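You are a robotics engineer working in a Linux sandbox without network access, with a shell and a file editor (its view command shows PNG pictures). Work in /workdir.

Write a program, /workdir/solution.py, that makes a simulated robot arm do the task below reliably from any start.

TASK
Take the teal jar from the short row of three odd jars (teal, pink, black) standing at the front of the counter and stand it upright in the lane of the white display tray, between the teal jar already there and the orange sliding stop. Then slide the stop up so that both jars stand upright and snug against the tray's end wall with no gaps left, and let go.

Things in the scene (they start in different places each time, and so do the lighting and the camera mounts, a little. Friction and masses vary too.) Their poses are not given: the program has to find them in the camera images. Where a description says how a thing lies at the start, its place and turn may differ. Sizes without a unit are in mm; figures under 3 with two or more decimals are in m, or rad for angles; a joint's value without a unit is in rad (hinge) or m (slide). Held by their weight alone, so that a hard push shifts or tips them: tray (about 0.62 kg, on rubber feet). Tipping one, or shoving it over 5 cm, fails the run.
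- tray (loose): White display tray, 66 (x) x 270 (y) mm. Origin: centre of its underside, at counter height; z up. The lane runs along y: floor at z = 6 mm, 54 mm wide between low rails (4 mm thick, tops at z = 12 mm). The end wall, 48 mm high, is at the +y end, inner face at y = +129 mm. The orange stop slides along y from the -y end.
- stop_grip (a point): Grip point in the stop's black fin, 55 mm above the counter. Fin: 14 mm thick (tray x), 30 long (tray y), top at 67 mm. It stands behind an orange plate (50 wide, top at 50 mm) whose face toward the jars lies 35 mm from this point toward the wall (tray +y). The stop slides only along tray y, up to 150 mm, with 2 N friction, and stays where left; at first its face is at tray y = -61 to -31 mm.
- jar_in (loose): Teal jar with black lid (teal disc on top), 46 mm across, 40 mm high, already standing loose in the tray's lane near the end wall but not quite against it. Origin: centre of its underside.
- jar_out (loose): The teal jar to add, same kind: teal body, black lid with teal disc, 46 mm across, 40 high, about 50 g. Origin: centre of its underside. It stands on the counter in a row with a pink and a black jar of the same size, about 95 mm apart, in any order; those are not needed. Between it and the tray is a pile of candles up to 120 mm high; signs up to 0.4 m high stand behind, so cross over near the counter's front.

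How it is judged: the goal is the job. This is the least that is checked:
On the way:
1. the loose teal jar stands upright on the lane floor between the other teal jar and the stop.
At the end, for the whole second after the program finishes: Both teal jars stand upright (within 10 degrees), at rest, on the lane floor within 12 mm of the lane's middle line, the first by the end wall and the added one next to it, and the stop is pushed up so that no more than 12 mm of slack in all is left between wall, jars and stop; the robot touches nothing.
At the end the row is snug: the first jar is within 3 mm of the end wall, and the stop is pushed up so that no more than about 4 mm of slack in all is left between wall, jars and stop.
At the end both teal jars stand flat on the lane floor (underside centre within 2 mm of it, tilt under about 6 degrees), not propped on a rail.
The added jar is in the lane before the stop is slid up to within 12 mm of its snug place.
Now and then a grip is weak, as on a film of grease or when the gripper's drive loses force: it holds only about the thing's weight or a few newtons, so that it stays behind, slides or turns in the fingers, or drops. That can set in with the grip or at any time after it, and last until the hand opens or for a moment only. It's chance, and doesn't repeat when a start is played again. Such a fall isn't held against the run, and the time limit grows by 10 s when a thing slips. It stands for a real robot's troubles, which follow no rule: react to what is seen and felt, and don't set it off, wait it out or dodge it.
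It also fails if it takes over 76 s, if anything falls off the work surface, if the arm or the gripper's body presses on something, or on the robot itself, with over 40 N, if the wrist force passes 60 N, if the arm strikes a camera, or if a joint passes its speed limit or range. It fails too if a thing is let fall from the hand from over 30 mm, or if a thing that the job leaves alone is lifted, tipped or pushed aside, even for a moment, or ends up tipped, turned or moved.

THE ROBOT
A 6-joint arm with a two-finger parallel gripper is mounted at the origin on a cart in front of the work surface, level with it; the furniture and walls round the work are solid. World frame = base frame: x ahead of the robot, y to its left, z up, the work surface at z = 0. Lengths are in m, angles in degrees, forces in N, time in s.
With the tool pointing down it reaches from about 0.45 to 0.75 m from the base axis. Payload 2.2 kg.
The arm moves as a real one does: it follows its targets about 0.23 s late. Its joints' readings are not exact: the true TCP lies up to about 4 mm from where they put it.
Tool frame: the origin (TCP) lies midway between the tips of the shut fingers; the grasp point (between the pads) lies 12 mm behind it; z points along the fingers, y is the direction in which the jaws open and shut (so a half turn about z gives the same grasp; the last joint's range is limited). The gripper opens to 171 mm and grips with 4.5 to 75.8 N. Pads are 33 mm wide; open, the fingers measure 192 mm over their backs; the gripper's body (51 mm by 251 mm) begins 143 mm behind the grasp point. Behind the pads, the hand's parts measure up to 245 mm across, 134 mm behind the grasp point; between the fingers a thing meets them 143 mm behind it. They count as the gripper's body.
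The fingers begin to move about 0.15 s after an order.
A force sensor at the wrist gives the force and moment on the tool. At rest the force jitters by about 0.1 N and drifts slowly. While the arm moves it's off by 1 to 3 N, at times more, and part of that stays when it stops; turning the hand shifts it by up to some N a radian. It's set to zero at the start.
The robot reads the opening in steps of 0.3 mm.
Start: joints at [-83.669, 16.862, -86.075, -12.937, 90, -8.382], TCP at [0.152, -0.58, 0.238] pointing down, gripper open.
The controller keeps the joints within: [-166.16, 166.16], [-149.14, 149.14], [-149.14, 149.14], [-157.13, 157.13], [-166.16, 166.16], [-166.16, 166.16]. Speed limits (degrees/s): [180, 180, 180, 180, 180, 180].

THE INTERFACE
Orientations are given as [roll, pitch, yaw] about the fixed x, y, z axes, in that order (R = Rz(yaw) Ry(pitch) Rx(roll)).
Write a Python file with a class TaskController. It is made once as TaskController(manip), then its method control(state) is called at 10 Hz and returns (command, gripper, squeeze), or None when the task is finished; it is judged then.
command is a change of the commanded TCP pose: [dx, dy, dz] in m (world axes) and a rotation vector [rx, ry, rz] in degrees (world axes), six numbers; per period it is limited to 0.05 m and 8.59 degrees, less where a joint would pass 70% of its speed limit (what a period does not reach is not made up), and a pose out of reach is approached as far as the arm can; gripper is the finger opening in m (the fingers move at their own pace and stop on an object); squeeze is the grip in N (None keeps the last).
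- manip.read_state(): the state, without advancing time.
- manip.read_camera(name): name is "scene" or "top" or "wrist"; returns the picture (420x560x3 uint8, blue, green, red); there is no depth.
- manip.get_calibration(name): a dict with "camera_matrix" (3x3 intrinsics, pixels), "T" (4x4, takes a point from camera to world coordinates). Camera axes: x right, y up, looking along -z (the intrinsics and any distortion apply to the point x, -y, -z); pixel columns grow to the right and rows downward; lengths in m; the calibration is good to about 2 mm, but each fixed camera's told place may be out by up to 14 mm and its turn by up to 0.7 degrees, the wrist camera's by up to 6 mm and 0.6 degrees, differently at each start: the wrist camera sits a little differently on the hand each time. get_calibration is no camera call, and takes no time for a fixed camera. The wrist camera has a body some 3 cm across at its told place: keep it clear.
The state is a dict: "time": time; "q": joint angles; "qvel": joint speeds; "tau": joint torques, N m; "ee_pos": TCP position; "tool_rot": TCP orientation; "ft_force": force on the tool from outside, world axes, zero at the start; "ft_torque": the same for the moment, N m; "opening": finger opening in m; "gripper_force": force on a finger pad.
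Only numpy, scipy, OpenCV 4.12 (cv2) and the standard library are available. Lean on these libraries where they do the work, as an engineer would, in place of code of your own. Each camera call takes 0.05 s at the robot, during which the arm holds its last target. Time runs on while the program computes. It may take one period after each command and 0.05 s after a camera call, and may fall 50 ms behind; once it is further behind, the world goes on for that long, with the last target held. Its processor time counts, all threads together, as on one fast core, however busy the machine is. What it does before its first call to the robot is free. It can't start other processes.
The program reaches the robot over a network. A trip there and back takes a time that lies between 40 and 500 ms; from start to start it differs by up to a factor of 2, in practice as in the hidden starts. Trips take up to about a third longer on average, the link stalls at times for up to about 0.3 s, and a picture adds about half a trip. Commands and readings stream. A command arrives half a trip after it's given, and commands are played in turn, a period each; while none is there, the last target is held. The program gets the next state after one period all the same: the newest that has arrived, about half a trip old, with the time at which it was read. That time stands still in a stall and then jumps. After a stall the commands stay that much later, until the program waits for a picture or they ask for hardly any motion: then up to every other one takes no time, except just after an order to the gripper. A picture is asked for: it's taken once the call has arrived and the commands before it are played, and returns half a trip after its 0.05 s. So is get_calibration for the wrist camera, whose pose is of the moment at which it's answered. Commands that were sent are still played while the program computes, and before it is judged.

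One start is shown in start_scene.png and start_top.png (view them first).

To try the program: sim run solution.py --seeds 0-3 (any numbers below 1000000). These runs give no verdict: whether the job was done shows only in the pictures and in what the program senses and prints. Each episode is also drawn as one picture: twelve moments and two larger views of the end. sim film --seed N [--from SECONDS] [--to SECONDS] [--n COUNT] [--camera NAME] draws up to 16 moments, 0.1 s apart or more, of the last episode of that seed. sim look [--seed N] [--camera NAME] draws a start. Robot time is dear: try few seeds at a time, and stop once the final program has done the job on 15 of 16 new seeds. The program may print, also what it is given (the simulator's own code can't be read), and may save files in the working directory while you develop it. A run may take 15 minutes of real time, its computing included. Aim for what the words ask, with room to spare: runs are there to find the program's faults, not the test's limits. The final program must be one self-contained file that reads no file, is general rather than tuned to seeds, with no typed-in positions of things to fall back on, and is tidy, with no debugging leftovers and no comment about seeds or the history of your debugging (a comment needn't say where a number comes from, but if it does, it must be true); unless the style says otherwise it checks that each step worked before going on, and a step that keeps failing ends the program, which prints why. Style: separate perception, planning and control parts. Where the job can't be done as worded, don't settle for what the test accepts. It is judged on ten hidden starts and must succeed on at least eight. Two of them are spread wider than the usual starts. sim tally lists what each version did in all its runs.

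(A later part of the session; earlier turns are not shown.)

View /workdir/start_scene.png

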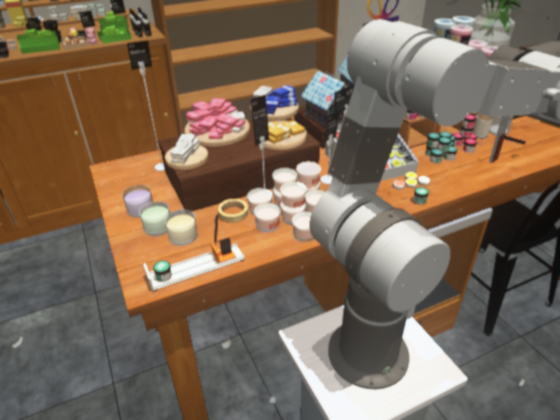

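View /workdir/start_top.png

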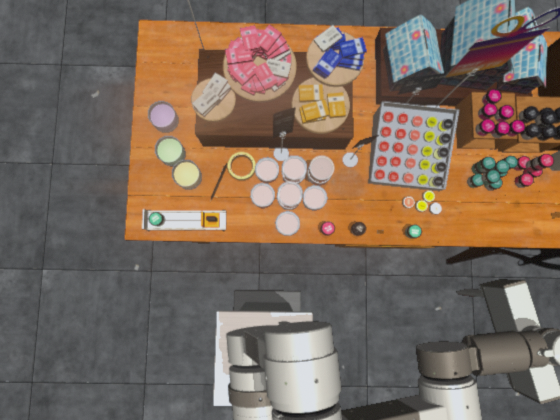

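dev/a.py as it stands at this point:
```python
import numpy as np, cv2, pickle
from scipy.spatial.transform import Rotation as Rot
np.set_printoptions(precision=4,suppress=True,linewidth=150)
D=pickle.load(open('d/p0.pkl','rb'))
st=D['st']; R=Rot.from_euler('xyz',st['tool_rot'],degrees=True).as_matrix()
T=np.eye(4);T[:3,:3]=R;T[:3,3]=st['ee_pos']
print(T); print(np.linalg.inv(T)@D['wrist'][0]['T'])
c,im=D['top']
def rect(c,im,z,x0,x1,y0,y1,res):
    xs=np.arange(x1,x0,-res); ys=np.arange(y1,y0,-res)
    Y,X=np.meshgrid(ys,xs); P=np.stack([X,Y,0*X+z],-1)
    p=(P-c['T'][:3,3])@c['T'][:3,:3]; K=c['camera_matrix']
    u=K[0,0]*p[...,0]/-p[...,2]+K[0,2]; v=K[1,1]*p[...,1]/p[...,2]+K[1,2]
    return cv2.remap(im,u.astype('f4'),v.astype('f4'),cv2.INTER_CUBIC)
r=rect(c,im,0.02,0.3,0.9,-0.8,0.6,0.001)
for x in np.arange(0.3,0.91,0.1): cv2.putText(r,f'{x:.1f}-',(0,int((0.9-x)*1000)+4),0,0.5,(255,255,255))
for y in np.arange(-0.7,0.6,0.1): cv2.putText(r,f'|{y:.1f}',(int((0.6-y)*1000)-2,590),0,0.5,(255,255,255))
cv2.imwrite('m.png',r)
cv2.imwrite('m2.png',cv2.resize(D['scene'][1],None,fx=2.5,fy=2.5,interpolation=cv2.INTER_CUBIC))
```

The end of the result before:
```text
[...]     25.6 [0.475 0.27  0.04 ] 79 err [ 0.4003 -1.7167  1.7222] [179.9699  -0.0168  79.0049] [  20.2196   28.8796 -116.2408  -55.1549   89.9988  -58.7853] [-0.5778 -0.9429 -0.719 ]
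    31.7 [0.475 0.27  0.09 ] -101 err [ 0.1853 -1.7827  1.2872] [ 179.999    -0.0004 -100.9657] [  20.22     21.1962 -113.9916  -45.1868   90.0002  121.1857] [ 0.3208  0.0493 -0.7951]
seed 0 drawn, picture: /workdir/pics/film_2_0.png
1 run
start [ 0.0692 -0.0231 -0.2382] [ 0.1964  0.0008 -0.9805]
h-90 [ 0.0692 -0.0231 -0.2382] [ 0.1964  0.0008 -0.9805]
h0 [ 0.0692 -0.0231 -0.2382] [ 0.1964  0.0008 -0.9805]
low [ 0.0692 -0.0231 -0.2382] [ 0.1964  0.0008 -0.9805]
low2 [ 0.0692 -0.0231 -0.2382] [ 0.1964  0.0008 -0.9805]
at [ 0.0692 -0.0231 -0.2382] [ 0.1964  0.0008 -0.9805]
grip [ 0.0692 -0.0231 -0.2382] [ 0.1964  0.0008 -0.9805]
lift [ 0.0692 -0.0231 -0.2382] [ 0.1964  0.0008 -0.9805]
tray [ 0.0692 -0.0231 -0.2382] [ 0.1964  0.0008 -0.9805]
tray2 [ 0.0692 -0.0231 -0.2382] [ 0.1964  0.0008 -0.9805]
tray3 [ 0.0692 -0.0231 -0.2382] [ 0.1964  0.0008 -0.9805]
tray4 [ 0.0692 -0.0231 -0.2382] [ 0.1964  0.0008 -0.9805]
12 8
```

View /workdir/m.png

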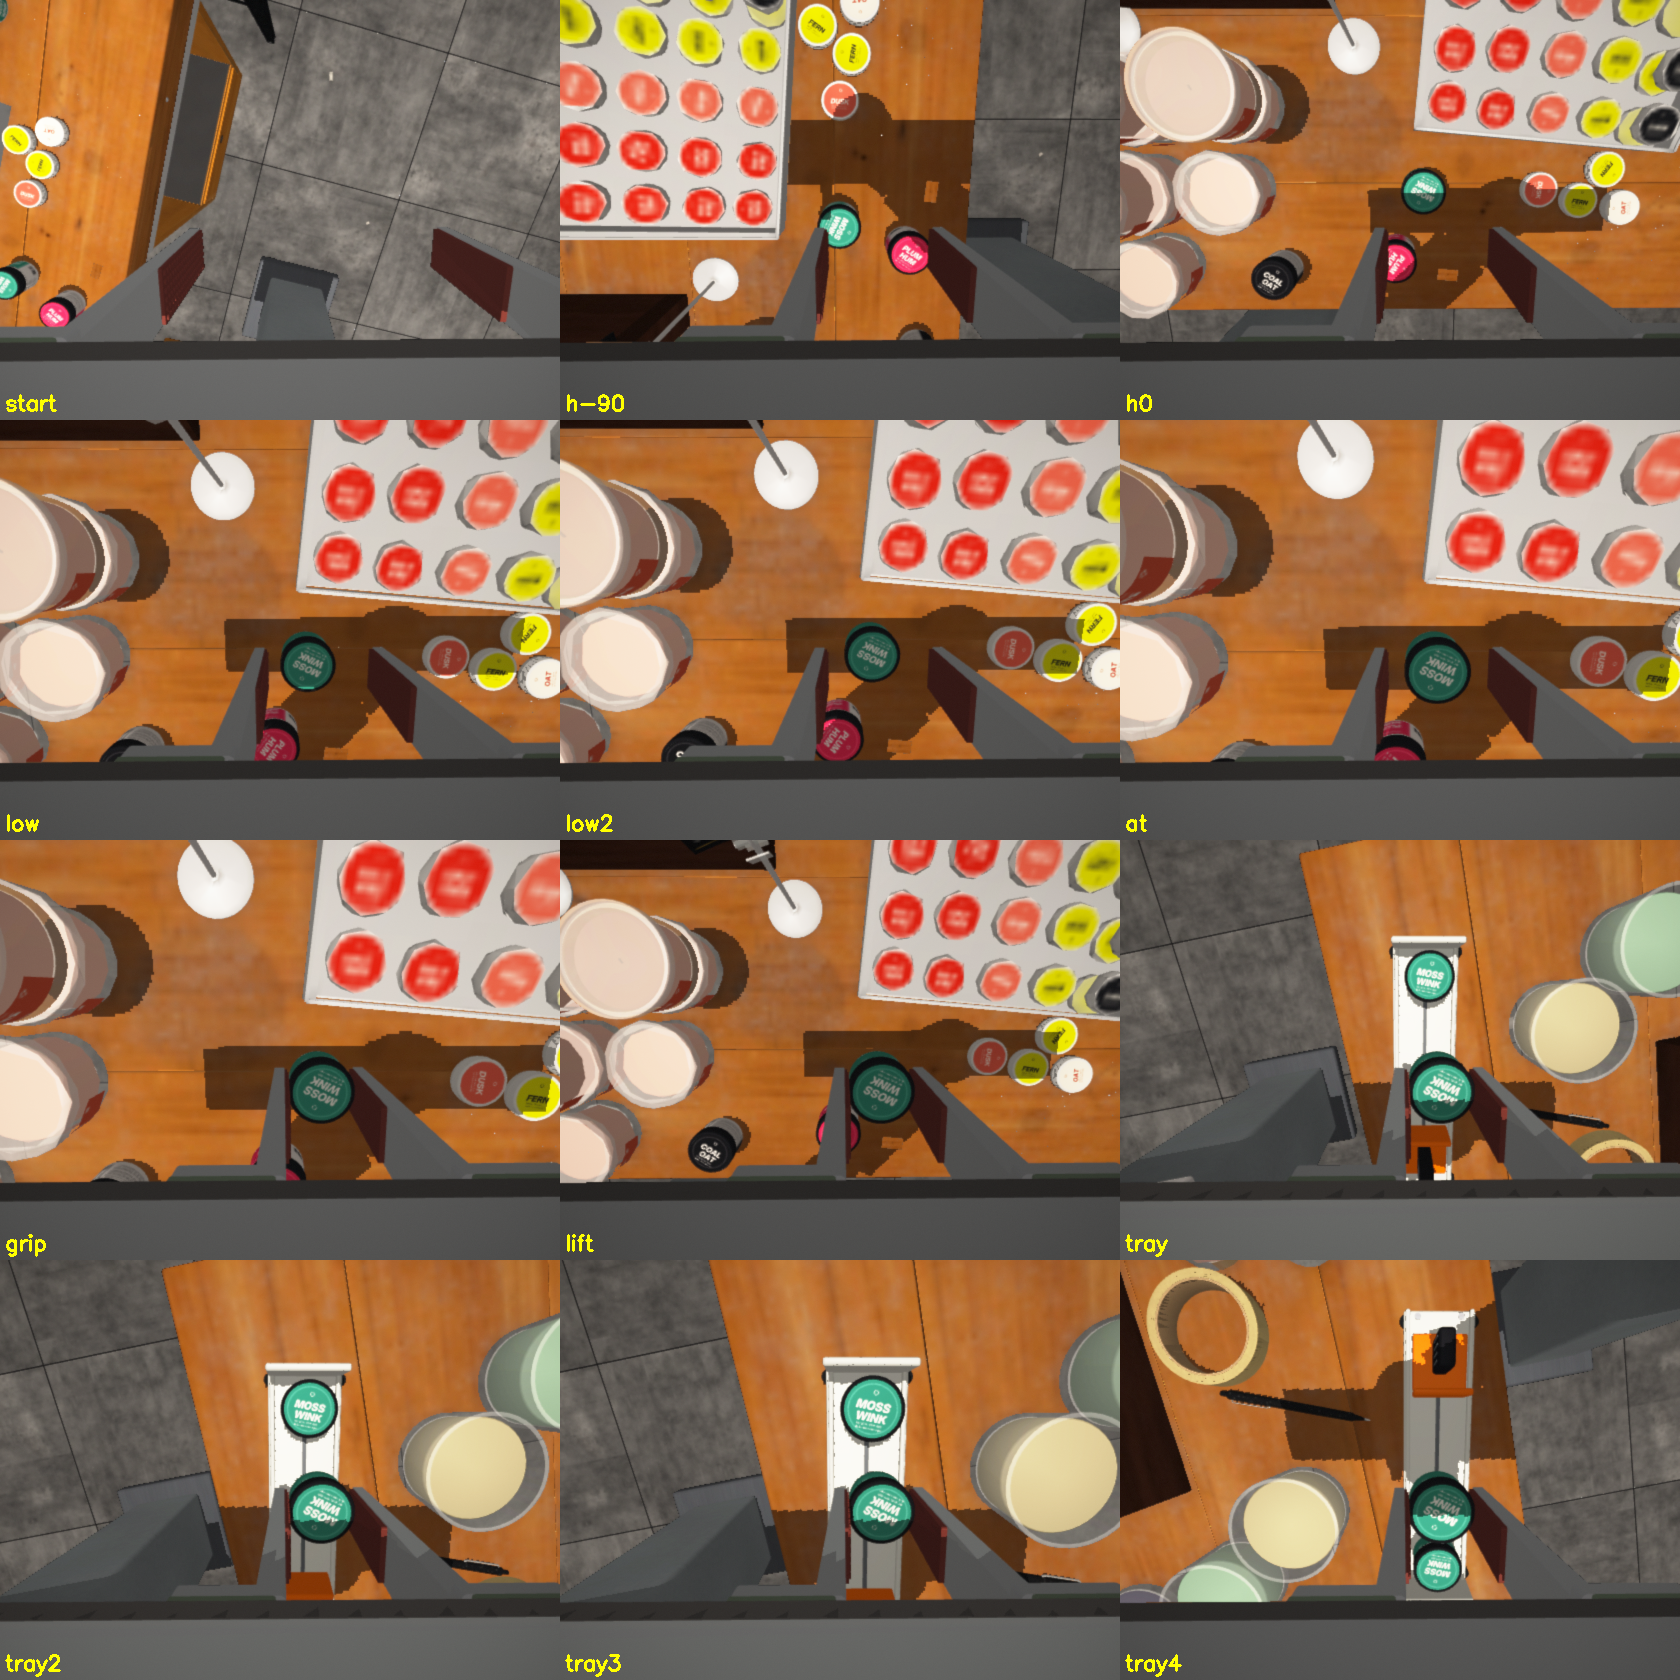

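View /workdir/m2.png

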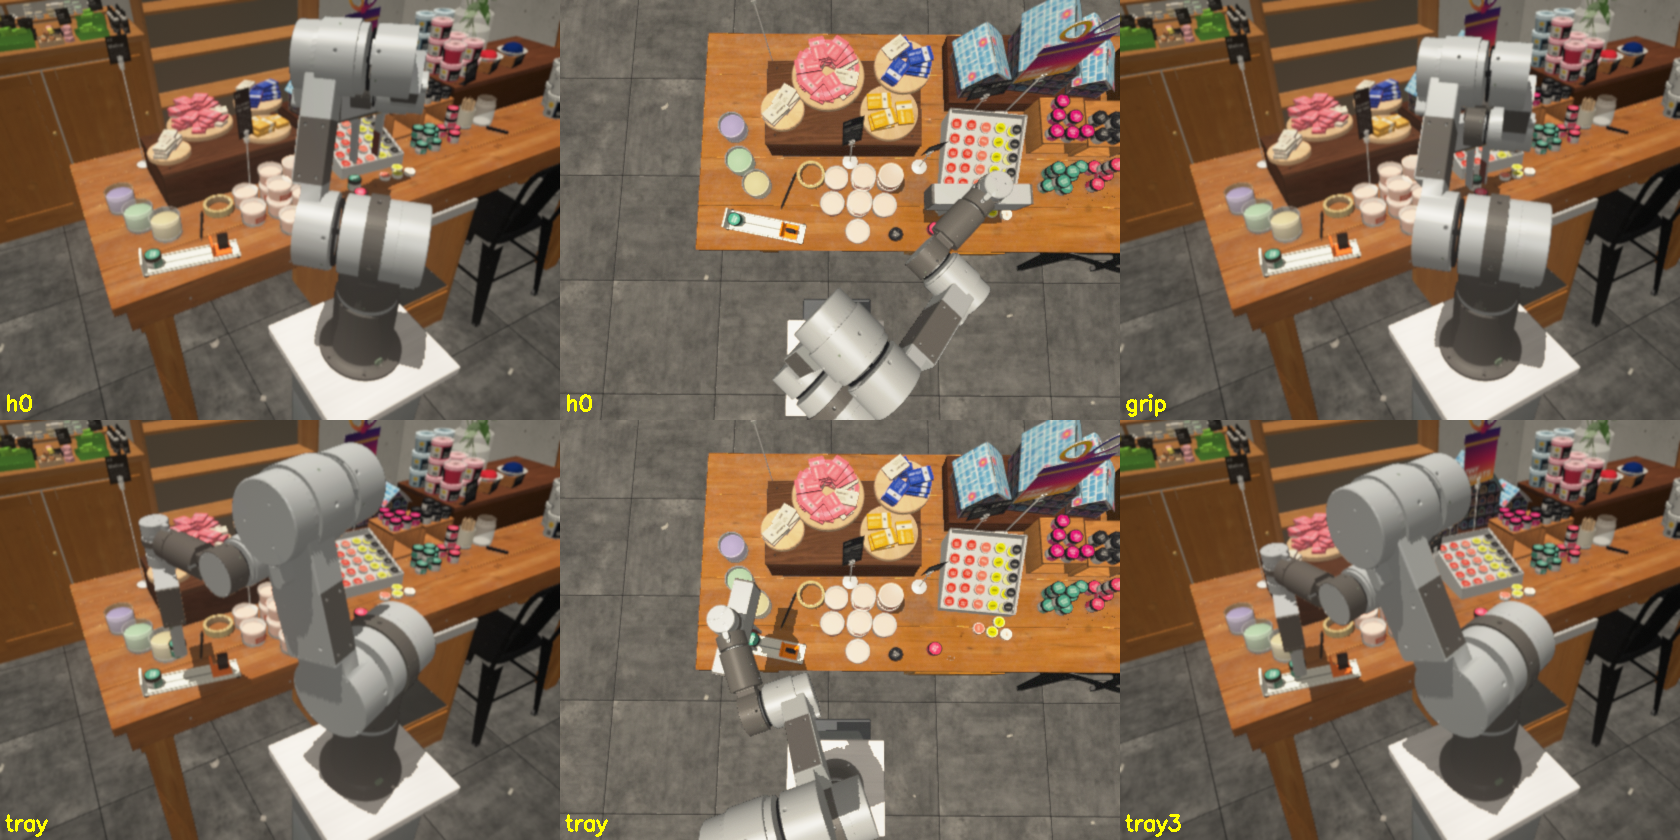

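```bash
cd /workdir; python3 -c "
import pickle,cv2,numpy as np
S,L=pickle.load(open('d/p1.pkl','rb'))
W={t:im for t,n,im,c,st in S if n=='wrist'}
z=lambda t,x0,x1,y0,y1,f=4:cv2.resize(W[t][y0:y1,x0:x1],None,fx=f,fy=f,interpolation=cv2.INTER_CUBIC)
cv2.imwrite('m.png',np.hstack([z('tray3',240,400,80,345),z('tray4',260,380,35,300),z('grip',250,400,80,345)]))
for t,n,im,c,st in S:
  if n=='wrist': print(t,st['ee_pos'],st['opening'])
for st,c,g in L[115:175]: print(round(st['time'],2),st['ee_pos'].round(4),round(st['opening'],4),round(st['gripper_force'],1),st['ft_force'].round(2),np.round(c[2],4),g)
"
```

View /workdir/m.png

```text
start [ 0.15221309 -0.57856515  0.2372318 ] 0.17140999999999998
h-90 [ 0.5001917  -0.36684474  0.13137766] 0.07503
h0 [ 0.50020436 -0.36679712  0.13131052] 0.07503
low [ 0.53522196 -0.36683747  0.06140889] 0.07503
low2 [ 0.52650425 -0.36351748  0.06130302] 0.07503
at [ 0.52651442 -0.36353239  0.01734035] 0.07503
grip [ 0.52648573 -0.36350644  0.01729148] 0.045445
lift [ 0.52643611 -0.3635029   0.11119525] 0.045445
tray [0.47020267 0.25818671 0.11130467] 0.045445
tray2 [0.47522154 0.26820796 0.07132967] 0.045445
tray3 [0.47522439 0.26822345 0.04134182] 0.045445
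tray4 [0.47519158 0.26821652 0.091298  ] 0.045445
14.27 [ 0.5265 -0.3635  0.0173] 0.0454 20.0 [-0.83 -0.32  0.04] 0 0.0
14.37 [ 0.5265 -0.3635  0.0173] 0.0454 20.0 [-0.77 -0.19  0.06] 0 0.0
14.44 [ 0.5265 -0.3635  0.0173] 0.0454 20.0 [-0.65 -0.2  -0.  ] 0 0.0
14.57 [ 0.5265 -0.3635  0.0173] 0.0454 20.0 [-0.67 -0.26  0.14] 0.007 0.0
15.19 [ 0.5265 -0.3635  0.0173] 0.0454 20.0 [-0.68 -0.12 -0.01] 0.0174 0.0
15.3 [ 0.5265 -0.3635  0.0173] 0.0454 20.0 [-0.63 -0.26 -0.07] 0.0226 0.0
15.38 [ 0.5257 -0.3628  0.0175] 0.0454 20.0 [-0.67 -0.79 -1.4 ] 0.0226 0.0
15.5 [ 0.5243 -0.3616  0.0246] 0.0454 20.0 [-0.89 -0.35 -1.81] 0.0174 0.0
15.57 [ 0.5252 -0.3624  0.036 ] 0.0454 20.0 [-0.89 -1.25 -1.12] 0.007 0.0
15.7 [ 0.5263 -0.3634  0.0599] 0.0454 20.0 [-0.57 -0.21 -0.8 ] 0 0.0
15.8 [ 0.5271 -0.3641  0.0803] 0.0454 20.0 [-0.46  0.28  0.01] 0 0.0
15.9 [ 0.5279 -0.3647  0.0967] 0.0454 20.0 [-0.15 -0.15  0.34] 0 0.0
16.0 [ 0.5276 -0.3645  0.1058] 0.0454 20.0 [-0.79 -0.22  1.06] 0 0.0
16.1 [ 0.5266 -0.3637  0.1083] 0.0454 20.0 [-0.47 -0.24 -0.36] 0 0.0
16.2 [ 0.5259 -0.363   0.1087] 0.0454 20.0 [-0.7  -0.37 -1.1 ] 0 0.0
16.28 [ 0.526  -0.3631  0.1094] 0.0454 20.0 [-0.78 -0.42 -0.74] 0 0.0
16.4 [ 0.5262 -0.3633  0.1103] 0.0454 20.0 [-1.14 -0.47 -0.52] 0 0.0
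16.5 [ 0.5263 -0.3634  0.1107] 0.0454 20.0 [-0.72 -0.21 -0.7 ] 0.0 0.0
16.93 [ 0.5264 -0.3635  0.1112] 0.0454 20.0 [-0.65 -0.26 -0.73] 0.0 0.0
17.03 [ 0.5265 -0.3635  0.1113] 0.0454 20.0 [-0.69 -0.32 -0.69] 0.0 0.0
17.12 [ 0.5261 -0.3633  0.1116] 0.0454 20.0 [-0.3  -0.45 -0.25] 0.0 0.0
17.23 [ 0.5227 -0.3596  0.1115] 0.0454 20.0 [ 0.11 -1.71 -0.74] 0.0 0.0
17.32 [ 0.5169 -0.352   0.1112] 0.0454 20.0 [-0.79 -0.64 -0.95] 0.0 0.0
17.44 [ 0.5063 -0.3379  0.1119] 0.0454 20.0 [-0.49 -1.49 -2.13] 0.0 0.0
17.52 [ 0.4967 -0.3251  0.1124] 0.0454 20.0 [-0.32  0.86 -2.34] 0.0 0.0
17.65 [ 0.4807 -0.304   0.1131] 0.0454 20.0 [-0.5   0.81 -1.36] 0.0 0.0
17.73 [ 0.4701 -0.2901  0.1135] 0.0454 20.0 [-1.82  0.3  -0.79] 0.0 0.0
17.84 [ 0.4579 -0.2742  0.1138] 0.0454 20.0 [-0.87  0.58 -0.39] 0.0 0.0
17.94 [ 0.4497 -0.2635  0.114 ] 0.0454 20.0 [-1.49  1.01  0.07] 0.0 0.0
18.03 [ 0.4453 -0.2575  0.114 ] 0.0454 20.0 [-1.64 -0.02 -0.42] 0.0 0.0
18.15 [ 0.4427 -0.2522  0.1131] 0.0454 20.0 [-1.41 -0.77 -0.96] 0.0 0.0
18.23 [ 0.4417 -0.2476  0.1121] 0.0454 20.0 [-1.46 -1.69 -1.24] 0.0 0.0
18.33 [ 0.4415 -0.2406  0.1116] 0.0454 20.0 [-0.57 -1.15  0.01] 0.0 0.0
18.38 [ 0.4416 -0.237   0.1115] 0.0454 20.0 [-0.33 -0.62  0.29] 0.0 0.0
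18.54 [ 0.4426 -0.219   0.1115] 0.0454 20.0 [-1.44 -0.29  0.09] 0.0 0.0
18.64 [ 0.443  -0.2093  0.1116] 0.0454 20.0 [-1.38 -0.37 -0.91] 0.0 0.0
18.74 [ 0.4438 -0.1989  0.1116] 0.0454 20.0 [-0.8  -1.53  0.4 ] 0.0 0.0
18.84 [ 0.4446 -0.1844  0.1114] 0.0454 20.0 [-1.46  0.12 -1.05] 0.0 0.0
18.93 [ 0.4455 -0.1704  0.1115] 0.0454 20.0 [-0.06 -0.97 -0.65] 0.0 0.0
19.04 [ 0.447  -0.1484  0.1116] 0.0454 20.0 [-1.61 -1.45 -0.44] 0.0 0.0
19.14 [ 0.4484 -0.128   0.1117] 0.0454 20.0 [-1.42 -1.71 -0.26] 0.0 0.0
19.23 [ 0.4497 -0.1081  0.1118] 0.0454 20.0 [-2.34 -0.59 -0.32] 0.0 0.0
19.33 [ 0.4511 -0.0855  0.1118] 0.0454 20.0 [-1.46 -1.74 -2.03] 0.0 0.0
19.42 [ 0.4523 -0.066   0.1119] 0.0454 20.0 [-0.87 -0.77 -1.33] 0.0 0.0
19.54 [ 0.4541 -0.0361  0.1119] 0.0454 20.0 [-0.96 -1.29 -0.34] 0.0 0.0
19.64 [ 0.4554 -0.0118  0.1119] 0.0454 20.0 [-0.71 -0.13 -0.73] 0.0 0.0
19.75 [0.4566 0.0147 0.1119] 0.0454 20.0 [-1.87 -1.42 -0.41] 0.0 0.0
19.84 [0.4583 0.037  0.1123] 0.0454 20.0 [-1.87 -1.94 -1.76] 0.0 0.0
19.94 [0.4597 0.061  0.1123] 0.0454 20.0 [-1.27 -1.58 -1.  ] 0.0 0.0
20.04 [0.461  0.0846 0.1122] 0.0454 20.0 [-1.4  -1.42 -0.9 ] 0.0 0.0
20.12 [0.462  0.1038 0.1121] 0.0454 20.0 [-0.25 -1.83 -0.43] 0.0 0.0
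20.24 [0.4633 0.1296 0.112 ] 0.0454 20.0 [-1.47 -1.16 -0.88] 0.0 0.0
20.34 [0.4644 0.1505 0.1119] 0.0454 20.0 [-0.49 -1.13 -1.05] 0.0 0.0
20.44 [0.4654 0.1702 0.1118] 0.0454 20.0 [-0.75  0.09  0.04] 0.0 0.0
20.52 [0.4661 0.1854 0.1117] 0.0454 20.0 [-1.11 -1.82 -0.49] 0.0 0.0
20.64 [0.467  0.2048 0.1116] 0.0454 20.0 [-0.19 -1.37 -1.12] 0.0 0.0
20.75 [0.4679 0.2204 0.1114] 0.0454 20.0 [-1.6  -0.75 -1.58] 0.0 0.0
20.85 [0.4687 0.2325 0.1113] 0.0454 20.0 [-0.29 -1.    0.05] 0 0.0
20.93 [0.4692 0.2407 0.1112] 0.0454 20.0 [-0.9  -1.07 -1.1 ] 0 0.0
21.04 [0.4696 0.2489 0.1111] 0.0454 20.0 [-1.06 -0.69 -0.7 ] 0 0.0
```

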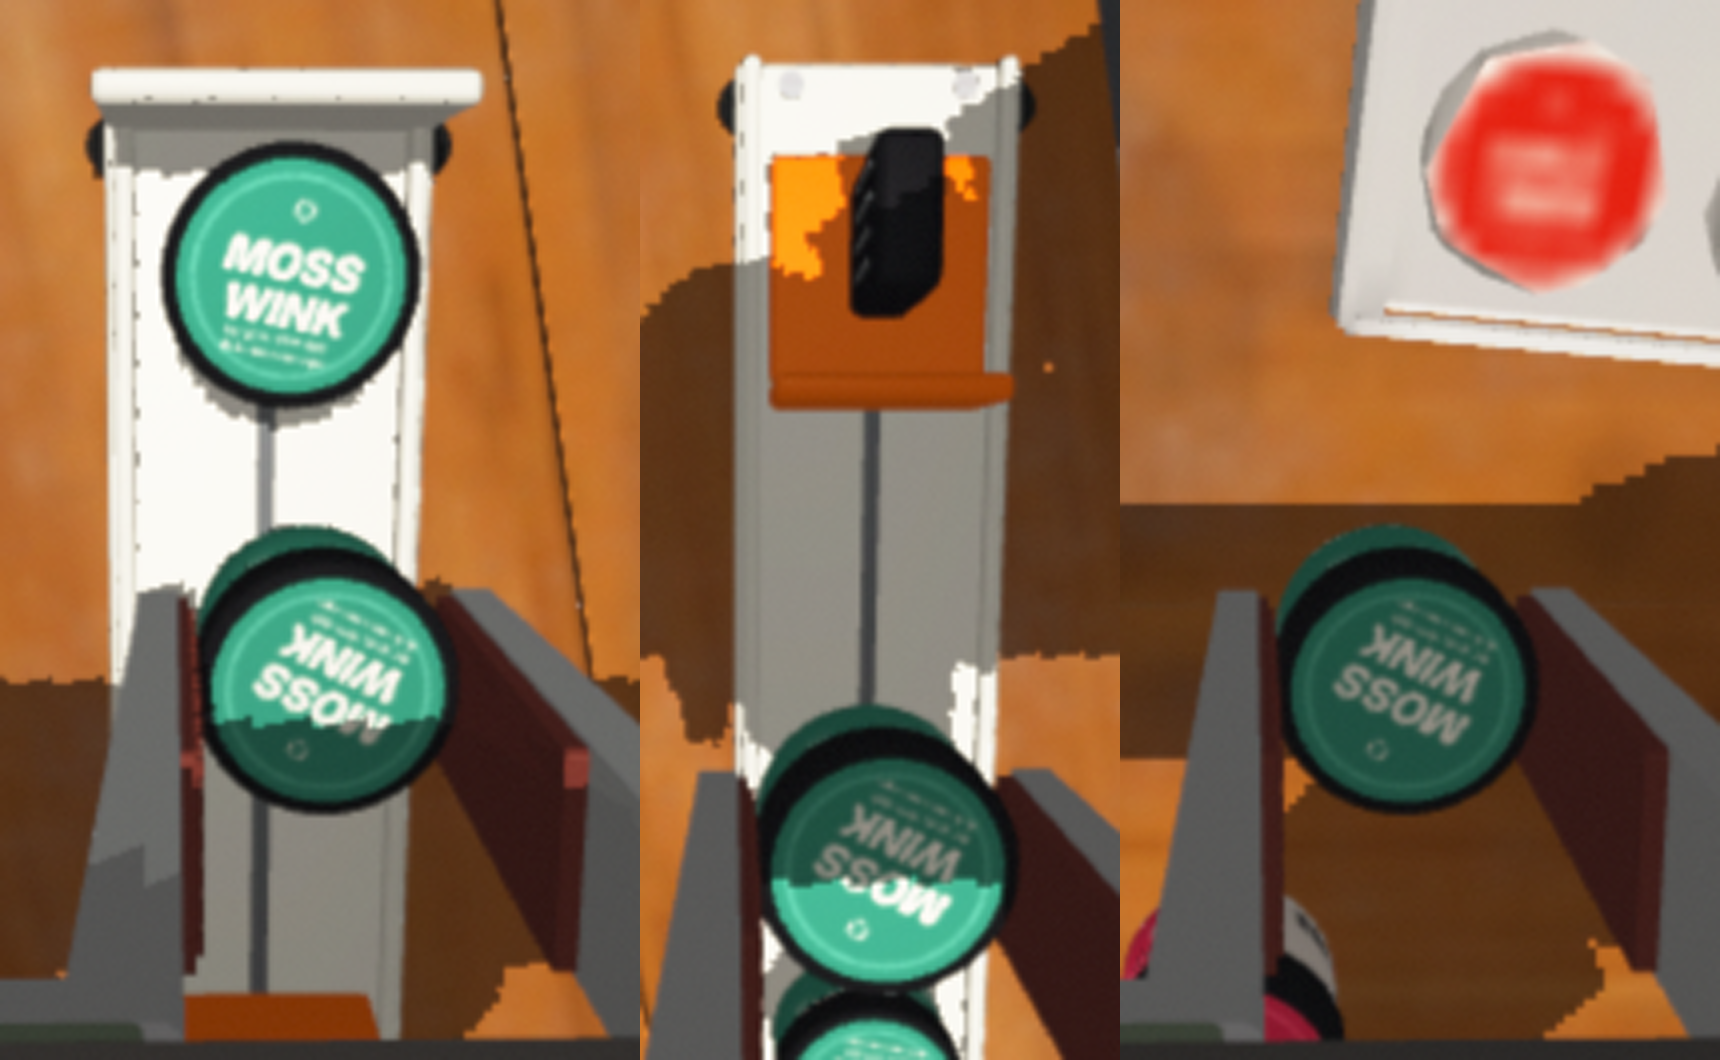

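```bash
cd /workdir; cat > dev/part1.py <<'E'
"""Add the loose teal jar to the display tray's lane and slide the stop up snug.

The file has three parts: perception (pictures to poses), planning (poses to
grasps and paths) and control (paths to commands, and the job's sequence).
Lengths are in m, angles in degrees, forces in N.
"""
from dataclasses import dataclass, replace

import cv2
import numpy as np
from scipy import ndimage
from scipy.optimize import least_squares
from scipy.spatial.transform import Rotation

# Sizes of the things.
JAR_RADIUS, JAR_HEIGHT = 0.023, 0.040
DISC_RADIUS = 0.0207                    # teal disc on the lid
LANE_FLOOR, LANE_HALF_WIDTH = 0.006, 0.027
WALL_FACE, WALL_BACK, WALL_TOP = 0.129, 0.135, 0.048
FIN_TOP, FIN_GRIP_Z, FIN_HALF_LENGTH, FIN_TO_FACE = 0.067, 0.055, 0.015, 0.035
CLUTTER_TOP = 0.120

# Sizes and limits of the robot.
PAD_DEPTH = 0.012                       # grasp point behind the TCP
MIN_REACH, MAX_REACH = 0.45, 0.78
UP = np.array([0.0, 0.0, 1.0])


class StepFailed(Exception):
    """A step cannot be completed; the message says why."""


def heading(angle):
    """Horizontal unit vector at an angle from world x."""
    return np.array([np.cos(np.radians(angle)), np.sin(np.radians(angle)), 0.0])


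def at_height(point, z):
    return np.array([point[0], point[1], z])


def flat_distance(a, b):
    return float(np.hypot(a[0] - b[0], a[1] - b[1]))


@dataclass(frozen=True)
class Frame:
    """A rigid pose: takes local points to the parent frame."""
    pos: np.ndarray
    rot: Rotation

    @staticmethod
    def from_matrix(matrix):
        return Frame(np.array(matrix[:3, 3]), Rotation.from_matrix(matrix[:3, :3]))

    @staticmethod
    def level(pos, yaw):
        return Frame(np.array(pos, float), Rotation.from_euler("z", yaw, degrees=True))

    @property
    def yaw(self):
        x_axis = self.rot.apply([1, 0, 0])
        return float(np.degrees(np.arctan2(x_axis[1], x_axis[0])))

    def to_world(self, points):
        return np.asarray(points) @ self.rot.as_matrix().T + self.pos

    def to_local(self, points):
        return (np.asarray(points) - self.pos) @ self.rot.as_matrix()

    def inverse(self):
        return Frame(self.to_local(np.zeros(3)), self.rot.inv())

    def __mul__(self, other):
        return Frame(self.to_world(other.pos), self.rot * other.rot)


WORLD = Frame.level([0, 0, 0], 0)


# ============================================================== perception

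@dataclass(frozen=True)
class View:
    """A picture with the pose of its camera and, for the wrist camera, of the tool."""
    image: np.ndarray
    matrix: np.ndarray
    camera: Frame
    tool: Frame = None

    def project(self, points):
        p = self.camera.to_local(points) * [1, -1, -1]
        return (p / p[..., 2:] @ self.matrix.T)[..., :2]

    def on_plane(self, pixels, point, normal=UP):
        """Where the rays through some pixels meet a plane."""
        pixels = np.asarray(pixels, float)
        rays = np.concatenate([pixels, np.ones_like(pixels[..., :1])], -1)
        rays = rays @ np.linalg.inv(self.matrix).T * [1, -1, -1] @ self.camera.rot.as_matrix().T
        return self.camera.pos + rays * ((point - self.camera.pos) @ normal / (rays @ normal))[..., None]

    def sample(self, pixels):
        u, v = np.moveaxis(pixels.astype(np.float32), -1, 0)
        return cv2.remap(self.image, u, v, cv2.INTER_LINEAR)

    def rectify(self, frame, xs, ys, z):
        """Colours on a horizontal grid of a frame, indexed [x, y]; black where unseen."""
        x, y = np.meshgrid(xs, ys, indexing="ij")
        return self.sample(self.project(frame.to_world(np.dstack([x, y, np.full_like(x, z)]))))


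def teal_mask(image):
    b, g, r = cv2.split(image)
    return ((g - r > 0.25 * g + 5) & (b - r > 0.08 * g) & (g > 0.92 * b)).astype(np.uint8)


def wood_mask(image):
    """Bare counter, in light or shade, told from all else by its colour ratios."""
    b, g, r = cv2.split(np.log(image + 4))
    red, yellow = r - g, g - b
    woody = (red > 0.3) & (red < 0.9) & (yellow > 0.4)
    if not woody.any():
        return woody
    return (abs(red - np.median(red[woody])) < 0.22) & (yellow > 0.55 * np.median(yellow[woody]))


def teal_outlines(view, min_area):
    contours, _ = cv2.findContours(teal_mask(view.image), cv2.RETR_EXTERNAL, cv2.CHAIN_APPROX_NONE)
    return [c for c in contours if cv2.contourArea(cv2.convexHull(c)) >= min_area and len(c) >= 5]


def peak(values):
    """Sub-sample index of the maximum along the last axis."""
    i = np.argmax(values[..., 1:-1], -1)[..., None] + 1
    a, b, c = (np.take_along_axis(values, i + k, -1)[..., 0] for k in (-1, 0, 1))
    return i[..., 0] + np.clip(0.5 * (a - c) / np.minimum(a - 2 * b + c, -1e-9), -1, 1)


def fit_circle(points):
    """Centre and radius of the circle through the x, y of some points."""
    xy = points[:, :2]
    fit = np.linalg.lstsq(np.c_[2 * xy, np.ones(len(xy))], (xy ** 2).sum(1), rcond=None)[0]
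    return fit[:2], np.sqrt(fit[2] + fit[:2] @ fit[:2])


# ---- overview from the top camera

def survey_counter(view):
    """Rough tray frame and loose teal jar position from the top camera."""
    lids = []
    for outline in teal_outlines(view, 30):
        points = view.on_plane(outline[:, 0], JAR_HEIGHT * UP)
        centre, radius = cv2.minEnclosingCircle(points[:, :2].astype(np.float32))
        if 0.5 * JAR_RADIUS < radius < 1.45 * JAR_RADIUS and np.hypot(*centre) < MAX_REACH:
            lids.append(at_height(centre, JAR_HEIGHT))
    if len(lids) < 2:
        raise StepFailed("the top camera does not show two teal jars within reach")
    lanes = [lane_direction(view, lid) for lid in lids]
    best = int(np.argmax([score for score, _ in lanes]))
    first_jar, yaw = lids.pop(best), lanes[best][1]
    tray = Frame.level(at_height(first_jar, 0) - (WALL_FACE - 1.5 * JAR_RADIUS) * heading(yaw + 90), yaw)
    return tray, min(lids, key=lambda lid: distance_to_pink(view, lid))


def lane_direction(view, lid):
    """Contrast and tray yaw of the best white strip that leads away from a jar."""
    along = np.arange(-0.115, -0.03, 0.005)
    across = np.array([-0.048, -0.040, -0.024, -0.012, 0.012, 0.024, 0.040, 0.048])
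    yaws = np.arange(-90.0, 91.0)
    scores = []
    for yaw in yaws:
        frame = Frame.level(at_height(lid, 0), yaw)
        strip = view.rectify(frame, across, along, LANE_FLOOR).min(2).mean(1)
        scores.append(strip[2:6].mean() - strip[[0, 1, 6, 7]].mean())
    scores = ndimage.gaussian_filter1d(scores, 3)
    return scores.max(), yaws[scores.argmax()]


def distance_to_pink(view, lid):
    """The jar to take is the one that stands by the pink jar."""
    b, g, r = cv2.split(view.image)
    pink = np.argwhere((r > 1.8 * g + 10) & (b > g))[:, ::-1]
    return np.linalg.norm(view.on_plane(pink, lid) - lid, axis=1).min(initial=1.0)


# ---- jars in the wrist camera

@dataclass(frozen=True)
class Lid:
    """A teal disc: its rim in pixels and its pose in the world."""
    rim: np.ndarray
    centre: np.ndarray
    normal: np.ndarray

    @property
    def tilt(self):
        return float(np.degrees(np.arccos(np.clip(self.normal[2], -1, 1))))


def trace_rim(view, outline):
    """Sub-pixel points where a teal blob meets a black rim, or None if it is no lid."""
    hull = np.zeros(view.image.shape[:2], np.uint8)
    cv2.fillConvexPoly(hull, cv2.convexHull(outline), 1)
    ellipse = cv2.fitEllipse(cv2.findContours(hull, cv2.RETR_EXTERNAL, cv2.CHAIN_APPROX_NONE)[0][0])
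    centre, (width, height), turn = ellipse
    angles = np.linspace(0, 2 * np.pi, 60, endpoint=False)
    spokes = np.c_[width / 2 * np.cos(angles), height / 2 * np.sin(angles), 0 * angles]
    spokes = Rotation.from_euler("z", turn, degrees=True).apply(spokes)[:, :2]
    scales = np.linspace(0.85, 1.15, 31)
    colours = view.sample(centre + spokes[:, None] * scales[:, None])
    green = colours[..., 1]
    edge = peak(-ndimage.gaussian_filter1d(green - colours[..., 2], 2.0, axis=1, order=1))
    rim = centre + spokes * np.interp(edge, np.arange(len(scales)), scales)[:, None]
    outward = spokes / np.linalg.norm(spokes, axis=1, keepdims=True)
    inner, outer = view.sample(np.stack([rim - 1.5 * outward, rim + 1.5 * outward]))
    black = outer.max(1) < 0.75 * inner[:, 1]
    return rim[black] if black.mean() > 0.55 else None


def locate_lid(view, rim):
    """Pose of a disc from its rim: taken as level unless a tilted one fits far better."""
    plane = view.camera.pos - 0.2 * UP
    centre, radius = fit_circle(view.on_plane(rim, plane))
    guess = view.camera.pos + (at_height(centre, plane[2]) - view.camera.pos) * DISC_RADIUS / radius

    def normal(p):
        return Rotation.from_rotvec([p[3], p[4], 0]).apply(UP) if len(p) > 3 else UP

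    def misfit(p):
        return (np.linalg.norm(view.on_plane(rim, p[:3], normal(p)) - p[:3], axis=1) - DISC_RADIUS) * 1e3

    def fit(start):
        return least_squares(misfit, start, loss="cauchy", f_scale=0.2, x_scale="jac", max_nfev=20)

    best = fit(guess)
    if np.median(abs(best.fun)) > 0.15:
        tilted = min((fit(np.r_[guess, 0.5 * heading(a)[:2]]) for a in (0, 120, 240)), key=lambda f: f.cost)
        if tilted.cost < 0.5 * best.cost:
            best = tilted
    good = abs(best.fun) < 0.5
    return Lid(rim[good], best.x[:3], normal(best.x)) if good.mean() > 0.7 else None


def find_lids(view):
    rims = (trace_rim(view, outline) for outline in teal_outlines(view, 300))
    lids = (locate_lid(view, rim) for rim in rims if rim is not None)
    return [lid for lid in lids if lid is not None]


def nearest_lid(lids, point, within):
    near = [lid for lid in lids if flat_distance(lid.centre, point) < within]
    return min(near, key=lambda lid: flat_distance(lid.centre, point), default=None)


def calibrate_mount(told, sightings):
    """The wrist camera's pose on the hand, from (view, lid) pairs of one jar on the counter."""
    def mount(p):
        return Frame(told.pos + p[:3], Rotation.from_rotvec(p[3:6]) * told.rot)

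    def misfit(p):
        errors = [p[:3] / 0.004, p[3:6] / np.radians(0.4)]
        for view, lid in sightings:
            moved = replace(view, camera=view.tool * mount(p))
            centre, radius = fit_circle(moved.on_plane(lid.rim, JAR_HEIGHT * UP))
            errors += [(centre - p[6:]) / 0.0005, [(radius - DISC_RADIUS) / 0.0001]]
        return np.concatenate(errors)

    return mount(least_squares(misfit, np.r_[np.zeros(6), sightings[0][1].centre[:2]], method="lm").x)


def clearance_map(view, lid):
    """A function that gives the distance from points near a jar to the nearest other thing."""
    step, span = 0.001, 0.11
    offsets = np.arange(-span, span, step)
    frame = Frame.level(at_height(lid.centre, 0), 0)
    free = wood_mask(view.rectify(frame, offsets, offsets, 0.0))
    free[:np.argmax(free.mean(1) > 0.3) + 4] = True         # the air before the counter's edge
    ring = (JAR_RADIUS + 0.003) * np.array([heading(a) for a in range(0, 360, 15)])
    body = np.vstack([lid.centre + ring, lid.centre + ring - JAR_HEIGHT * UP])
    shade = frame.to_local(view.on_plane(view.project(body), 0 * UP))
    free = free.astype(np.uint8)
    cv2.fillConvexPoly(free, cv2.convexHull(np.rint((shade[:, 1::-1] + span) / step).astype(np.int32)), 1)
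    free = cv2.morphologyEx(free, cv2.MORPH_CLOSE, np.ones((5, 5), np.uint8))
    distance = (ndimage.distance_transform_edt(free) - ndimage.distance_transform_edt(1 - free)) * step
    return lambda points: ndimage.map_coordinates(
        distance, (frame.to_local(points)[:, :2].T + span) / step, order=1, mode="nearest")


# ---- the tray in the wrist camera

def locate_tray(view, guess, first_jar):
    """Tray frame from the lane's dark centre line and the end wall behind the first jar."""
    step = 0.0005
    frame = Frame(at_height(first_jar, 0), guess.rot)
    xs, ys = np.arange(-0.03, 0.03, step), np.arange(-0.19, -0.02, 0.002)
    colours = view.rectify(frame, xs, ys, LANE_FLOOR)
    light = np.log(ndimage.gaussian_filter1d(colours.min(2), 1.0, axis=0) + 5)
    whitish = colours.min(2) > 0.55 * colours.max(2)
    ridge = np.minimum(np.roll(light, 6, 0), np.roll(light, -6, 0)) - light
    ridge = np.clip(ridge, 0, 1) * (whitish & np.roll(whitish, 6, 0) & np.roll(whitish, -6, 0))
    offsets, slopes = np.meshgrid(np.arange(-0.008, 0.008, step), np.arange(-0.11, 0.11, 0.004))
    lines = np.rint((offsets.reshape(-1, 1) + slopes.reshape(-1, 1) * ys - xs[0]) / step).astype(int)
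    columns = np.arange(len(ys))
    line = lines[np.minimum(ridge, 0.4)[lines, columns].sum(1).argmax()]
    window = np.clip(line[:, None] + np.arange(-5, 6), 0, len(xs) - 1)
    weights = ridge[window, columns[:, None]]
    seen = weights[:, 5] > 0.2
    if seen.sum() < 10:
        return None
    found = (weights * xs[window]).sum(1)[seen] / weights.sum(1)[seen]
    offset, slope = least_squares(
        lambda p: np.r_[(p[0] + p[1] * ys[seen] - found) / 0.0004, p[1] / 0.02], [found.mean(), 0.0],
        loss="soft_l1").x
    frame = Frame.level(frame.to_world([offset, 0, 0]), frame.yaw - np.degrees(np.arctan(slope)))
    back = wall_back(view, frame)
    return None if back is None else Frame(frame.to_world([0, back - WALL_BACK, 0]), frame.rot)


def wall_back(view, frame):
    """y of the wall's far top edge, in a frame on the lane's centre line at the first jar."""
    step = 0.00025
    ys = np.arange(JAR_RADIUS + 0.002, JAR_RADIUS + 0.06, step)
    colours = view.rectify(frame, np.linspace(-0.024, 0.024, 17), ys, WALL_TOP)
    white = np.median(colours.min(2), axis=0)
    fall = -ndimage.gaussian_filter1d(white, 3.0, order=1)
    top = ndimage.minimum_filter1d(white, 13)
    before, after = np.roll(top, 12), np.roll(ndimage.maximum_filter1d(white, 13), -12)
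    edges = np.flatnonzero((before > 1.3 * after + 5) & (fall > 0.3 * fall.max())
                           & (fall == ndimage.maximum_filter1d(fall, 9)))
    edges = edges[(edges >= 12) & (edges < len(ys) - 12) & (before[edges] > 0.4 * white.max())]
    return ys[edges[-1]] if len(edges) else None


def locate_fin(view, tray, limit):
    """Tray y of the stop's grip point, from the far top edge of its black fin."""
    step = 0.0005
    ys = np.arange(-WALL_BACK, limit, step)
    colours = view.rectify(tray, np.linspace(-0.004, 0.004, 7), ys, FIN_TOP)
    bright = np.median(colours.max(2), axis=0)
    fin = np.roll(ndimage.maximum_filter1d(bright, 37), -22)
    behind = np.roll(ndimage.minimum_filter1d(bright, 7), 7)
    contrast = (np.log(behind + 10) - np.log(fin + 10))[10:-41]
    if contrast.max() < 0.5:
        return None
    near = contrast.argmax() + 10 + np.arange(-6, 7)
    edge = near[0] + peak(-ndimage.gaussian_filter1d(bright, 1.5, order=1)[near])
    return ys[0] + edge * step + FIN_HALF_LENGTH
E
cat > dev/t1.py <<'E'
import sys,pickle,time; sys.path.insert(0,'dev')
from part1 import *
import part1
np.set_printoptions(precision=2,suppress=True,linewidth=150)
S,L=pickle.load(open('d/p1.pkl','rb'))
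V={}
for t,n,im,c,st in S:
    V[t,n]=View(im.astype('f4'),c['camera_matrix'],Frame.from_matrix(c['T']),Frame(st['ee_pos'],Rotation.from_euler('xyz',st['tool_rot'],degrees=True)))
top=V['start','top']
for s in range(40):
    t0=time.time();tr,j=survey_counter(replace(top,image=cv2.imread(f'looks/top_{s}.png').astype('f4')))
    print(s,tr.pos[:2]*1000,tr.yaw,j[:2]*1000,round(time.time()-t0,3))
tr,j=survey_counter(top)
sg=[]
for (t,n),v in V.items():
    if n!='wrist':continue
    t0=time.time();l=find_lids(v)
    print(t,round(time.time()-t0,3),[(x.centre*1000,round(x.tilt),len(x.rim),v.tool.to_local(x.centre)*1000) for x in l])
    if t in('h-90','h0','low','low2','at') and l: sg.append((v,l[0]))
told=V['start','wrist'].tool.inverse()*V['start','wrist'].camera
for v,l in sg: print(v.camera.pos[2],fit_circle(v.on_plane(l.rim,0.04*UP)))
t0=time.time();m=calibrate_mount(told,sg);print(time.time()-t0,(m.pos-told.pos)*1000,(m.rot*told.rot.inv()).as_rotvec(degrees=True))
for (t,n),v in V.items():
    if n!='wrist':continue
    v=replace(v,camera=v.tool*m);l=find_lids(v)
    print(t,[(x.centre*1000,v.tool.to_local(x.centre)*1000) for x in l])
    if t.startswith('tray'):
        f=nearest_lid(l,tr.to_world([0,.095,0]),.04);t0=time.time()
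        if f is None: continue
        T=locate_tray(v,tr,f.centre)
        if T: print('  tray',T.pos*1000,T.yaw,T.to_local(f.centre)*1000,locate_fin(v,T,0),time.time()-t0)
E
python3 dev/t1.py
```

```text
0 [471.08 250.84] -13.000000000000002 [ 532.41 -358.69] 0.067
1 [484.68 272.6 ] 12.0 [ 515.61 -255.18] 0.061
2 [469.39 215.31] -8.0 [ 483.8  -243.51] 0.065
3 [472.37 184.43] 4.0 [ 557.07 -242.78] 0.066
4 [430.21 202.16] 10.999999999999998 [ 453.16 -138.1 ] 0.069
5 [447.5 293.1] -3.0000000000000004 [ 449.63 -199.09] 0.068
6 [486.95 177.1 ] -6.000000000000001 [ 463.57 -161.86] 0.069
7 [471.79 225.95] -4.0 [ 596.8 -262.5] 0.068
8 [449.02 246.97] 7.0 [ 439.28 -168.18] 0.07
9 [484.69 289.23] -5.0 [ 485.23 -232.02] 0.067
10 [466.19 216.08] 8.0 [ 563.84 -209.88] 0.061
11 [459.71 241.7 ] -10.999999999999998 [ 464.89 -348.57] 0.067
12 [467.22 237.47] 6.000000000000001 [ 464.62 -331.39] 0.069
13 [495.86 274.19] 2.0 [ 459.98 -201.07] 0.065
14 [455.86 251.59] 10.999999999999998 [ 526.28 -391.73] 0.06
15 [468.2  315.03] -10.999999999999998 [ 445.16 -175.85] 0.06
16 [495.05 236.98] -4.0 [ 475.96 -296.79] 0.066
17 [471.53 249.05] 6.000000000000001 [ 483.3  -275.55] 0.061
18 [471.18 257.63] -9.0 [ 451.96 -204.24] 0.059
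19 [470.42 242.15] -9.0 [ 479.57 -271.8 ] 0.062
20 [450.33 238.37] 1.0 [ 457.49 -355.72] 0.069
21 [480.15 274.13] -10.999999999999998 [ 444.1  -313.31] 0.07
22 [460.64 179.75] 3.0000000000000004 [ 442.98 -310.92] 0.07
23 [485.08 342.57] -12.0 [ 553.88 -278.82] 0.072
24 [461.32 171.1 ] 0.0 [ 475.92 -227.54] 0.069
25 [485.07 263.66] -4.0 [ 480.12 -290.83] 0.07
26 [440.74 268.3 ] -2.0 [ 499.41 -302.62] 0.067
27 [522.77 322.29] -6.000000000000001 [ 458.54 -354.39] 0.065
28 [486.79 359.22] -8.0 [ 502.85 -332.59] 0.068
29 [452.01 227.29] -5.0 [ 484.33 -315.2 ] 0.068
30 [473.28 208.84] 0.0 [ 469.66 -373.79] 0.066
31 [482.28 232.26] 10.999999999999998 [ 436.87 -314.66] 0.069
32 [467.98 343.71] -6.000000000000001 [ 458.32 -219.59] 0.069
33 [434.44 164.66] -6.000000000000001 [ 499.7  -284.68] 0.048
34 [459.  346.2] 5.0 [ 473.58 -179.83] 0.068
35 [467.76 242.36] 10.999999999999998 [ 572.45 -272.06] 0.067
36 [437.53 232.86] -3.0000000000000004 [ 440.37 -420.31] 0.066
37 [464.94 270.32] 4.0 [ 455.01 -419.29] 0.068
38 [465.76 169.97] 1.0 [ 425.09 -208.07] 0.07
39 [471.15 230.04] -4.0 [ 527.51 -206.34] 0.07
start 0.047 []
h-90 0.012 [(array([ 531.04, -353.93,   31.45]), 0, 52, array([-12.93, -30.84,  99.93]))]
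h0 0.012 [(array([ 525.24, -361.53,   30.33]), 0, 60, array([ 25.03,  -5.27, 100.98]))]
low 0.011 [(array([ 523.21, -362.26,   31.19]), 0, 51, array([-12.02,  -4.59,  30.21]))]
low2 0.01 [(array([ 523.64, -362.46,   31.63]), 0, 54, array([-2.87, -1.06, 29.68]))]
at 0.011 [(array([ 523.32, -362.85,   33.08]), 0, 56, array([ -3.2 ,  -0.68, -15.74]))]
grip 0.01 [(array([ 523.39, -365.61,   33.02]), 0, 57, array([ -3.1 ,   2.1 , -15.73]))]
lift 0.013 [(array([ 523.33, -365.61,  126.91]), 0, 60, array([ -3.11,   2.1 , -15.71]))]
tray 0.016 [(array([471.68, 254.89, 127.38]), 0, 58, array([ -2.96,   2.08, -16.08])), (array([484.03, 337.83,  38.01]), 0, 60, array([80.83, -1.62, 73.29]))]
tray2 0.014 [(array([476.7 , 264.9 ,  87.34]), 0, 60, array([ -2.97,   2.09, -16.01])), (array([483.99, 337.13,  39.11]), 0, 60, array([69.33, -4.54, 32.22]))]
tray3 0.014 [(array([476.69, 264.93,  57.46]), 0, 60, array([ -2.95,   2.07, -16.11])), (array([484.24, 336.95,  39.92]), 0, 60, array([69.18, -4.25,  1.42]))]
tray4 0.016 [(array([483.87, 350.36,  39.73]), 0, 60, array([-82.3 ,   7.15,  51.57])), (array([473.71, 271.59, 107.27]), 0, 60, array([ -3.03,   2.09, -15.98]))]
0.3695595907962137 (array([ 0.53, -0.36]), np.float64(0.020212357626829457))
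0.3694788923117469 (array([ 0.53, -0.36]), np.float64(0.02011015655520004))
0.2995830642883816 (array([ 0.53, -0.36]), np.float64(0.020031622772099265))
0.2994737705015774 (array([ 0.53, -0.36]), np.float64(0.020052237428113892))
0.2555117652288194 (array([ 0.53, -0.36]), np.float64(0.020055733558489667))
0.022025108337402344 [ 9.85 -2.71 -6.44] [-0.39 -0.5   0.08]
start []
h-90 [(array([ 531.57, -360.93,   39.02]), array([ -5.93, -31.37,  92.36]))]
h0 [(array([ 532.12, -361.05,   37.54]), array([31.91, -5.75, 93.77]))]
low [(array([ 530.82, -361.2 ,   39.  ]), array([-4.4 , -5.64, 22.41]))]
low2 [(array([ 531.22, -361.42,   39.3 ]), array([ 4.71, -2.09, 22.  ]))]
at [(array([ 531.3 , -361.51,   40.72]), array([  4.79,  -2.03, -23.38]))]
grip [(array([ 531.38, -364.26,   40.7 ]), array([  4.89,   0.75, -23.41]))]
lift [(array([ 531.32, -364.26,  134.59]), array([  4.88,   0.76, -23.39]))]
tray [(array([471.88, 262.99, 135.04]), array([  5.04,   0.73, -23.74])), (array([484.82, 344.89,  44.54]), array([87.9 , -2.19, 66.76]))]
  tray [464.17 247.08   0.  ] -11.138663608077884 [ 1.36 99.96 44.54] -0.08009943894296885 0.015621662139892578
tray2 [(array([476.9 , 272.99,  94.98]), array([  5.02,   0.74, -23.65])), (array([484.55, 344.6 ,  45.76]), array([76.77, -5.41, 25.57]))]
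  tray [464.07 247.01   0.  ] -11.141658696792648 [ 1.23 99.71 45.76] None 0.011884450912475586
tray3 [(array([476.89, 273.04,  65.13]), array([  5.04,   0.71, -23.78])), (array([484.65, 344.72,  46.57]), array([76.89, -5.33, -5.22]))]
  tray [464.25 247.36   0.  ] -11.14704409260166 [ 1.2  99.46 46.57] None 0.015624761581420898
tray4 [(array([483.44, 342.58,  48.58]), array([-74.58,   6.08,  42.72])), (array([473.51, 263.49, 114.92]), array([  4.96,   0.75, -23.62]))]
  tray [462.43 242.06   0.  ] -10.891701139739578 [  1.65 102.69  48.58] -0.09559242471307518 0.011957883834838867
```

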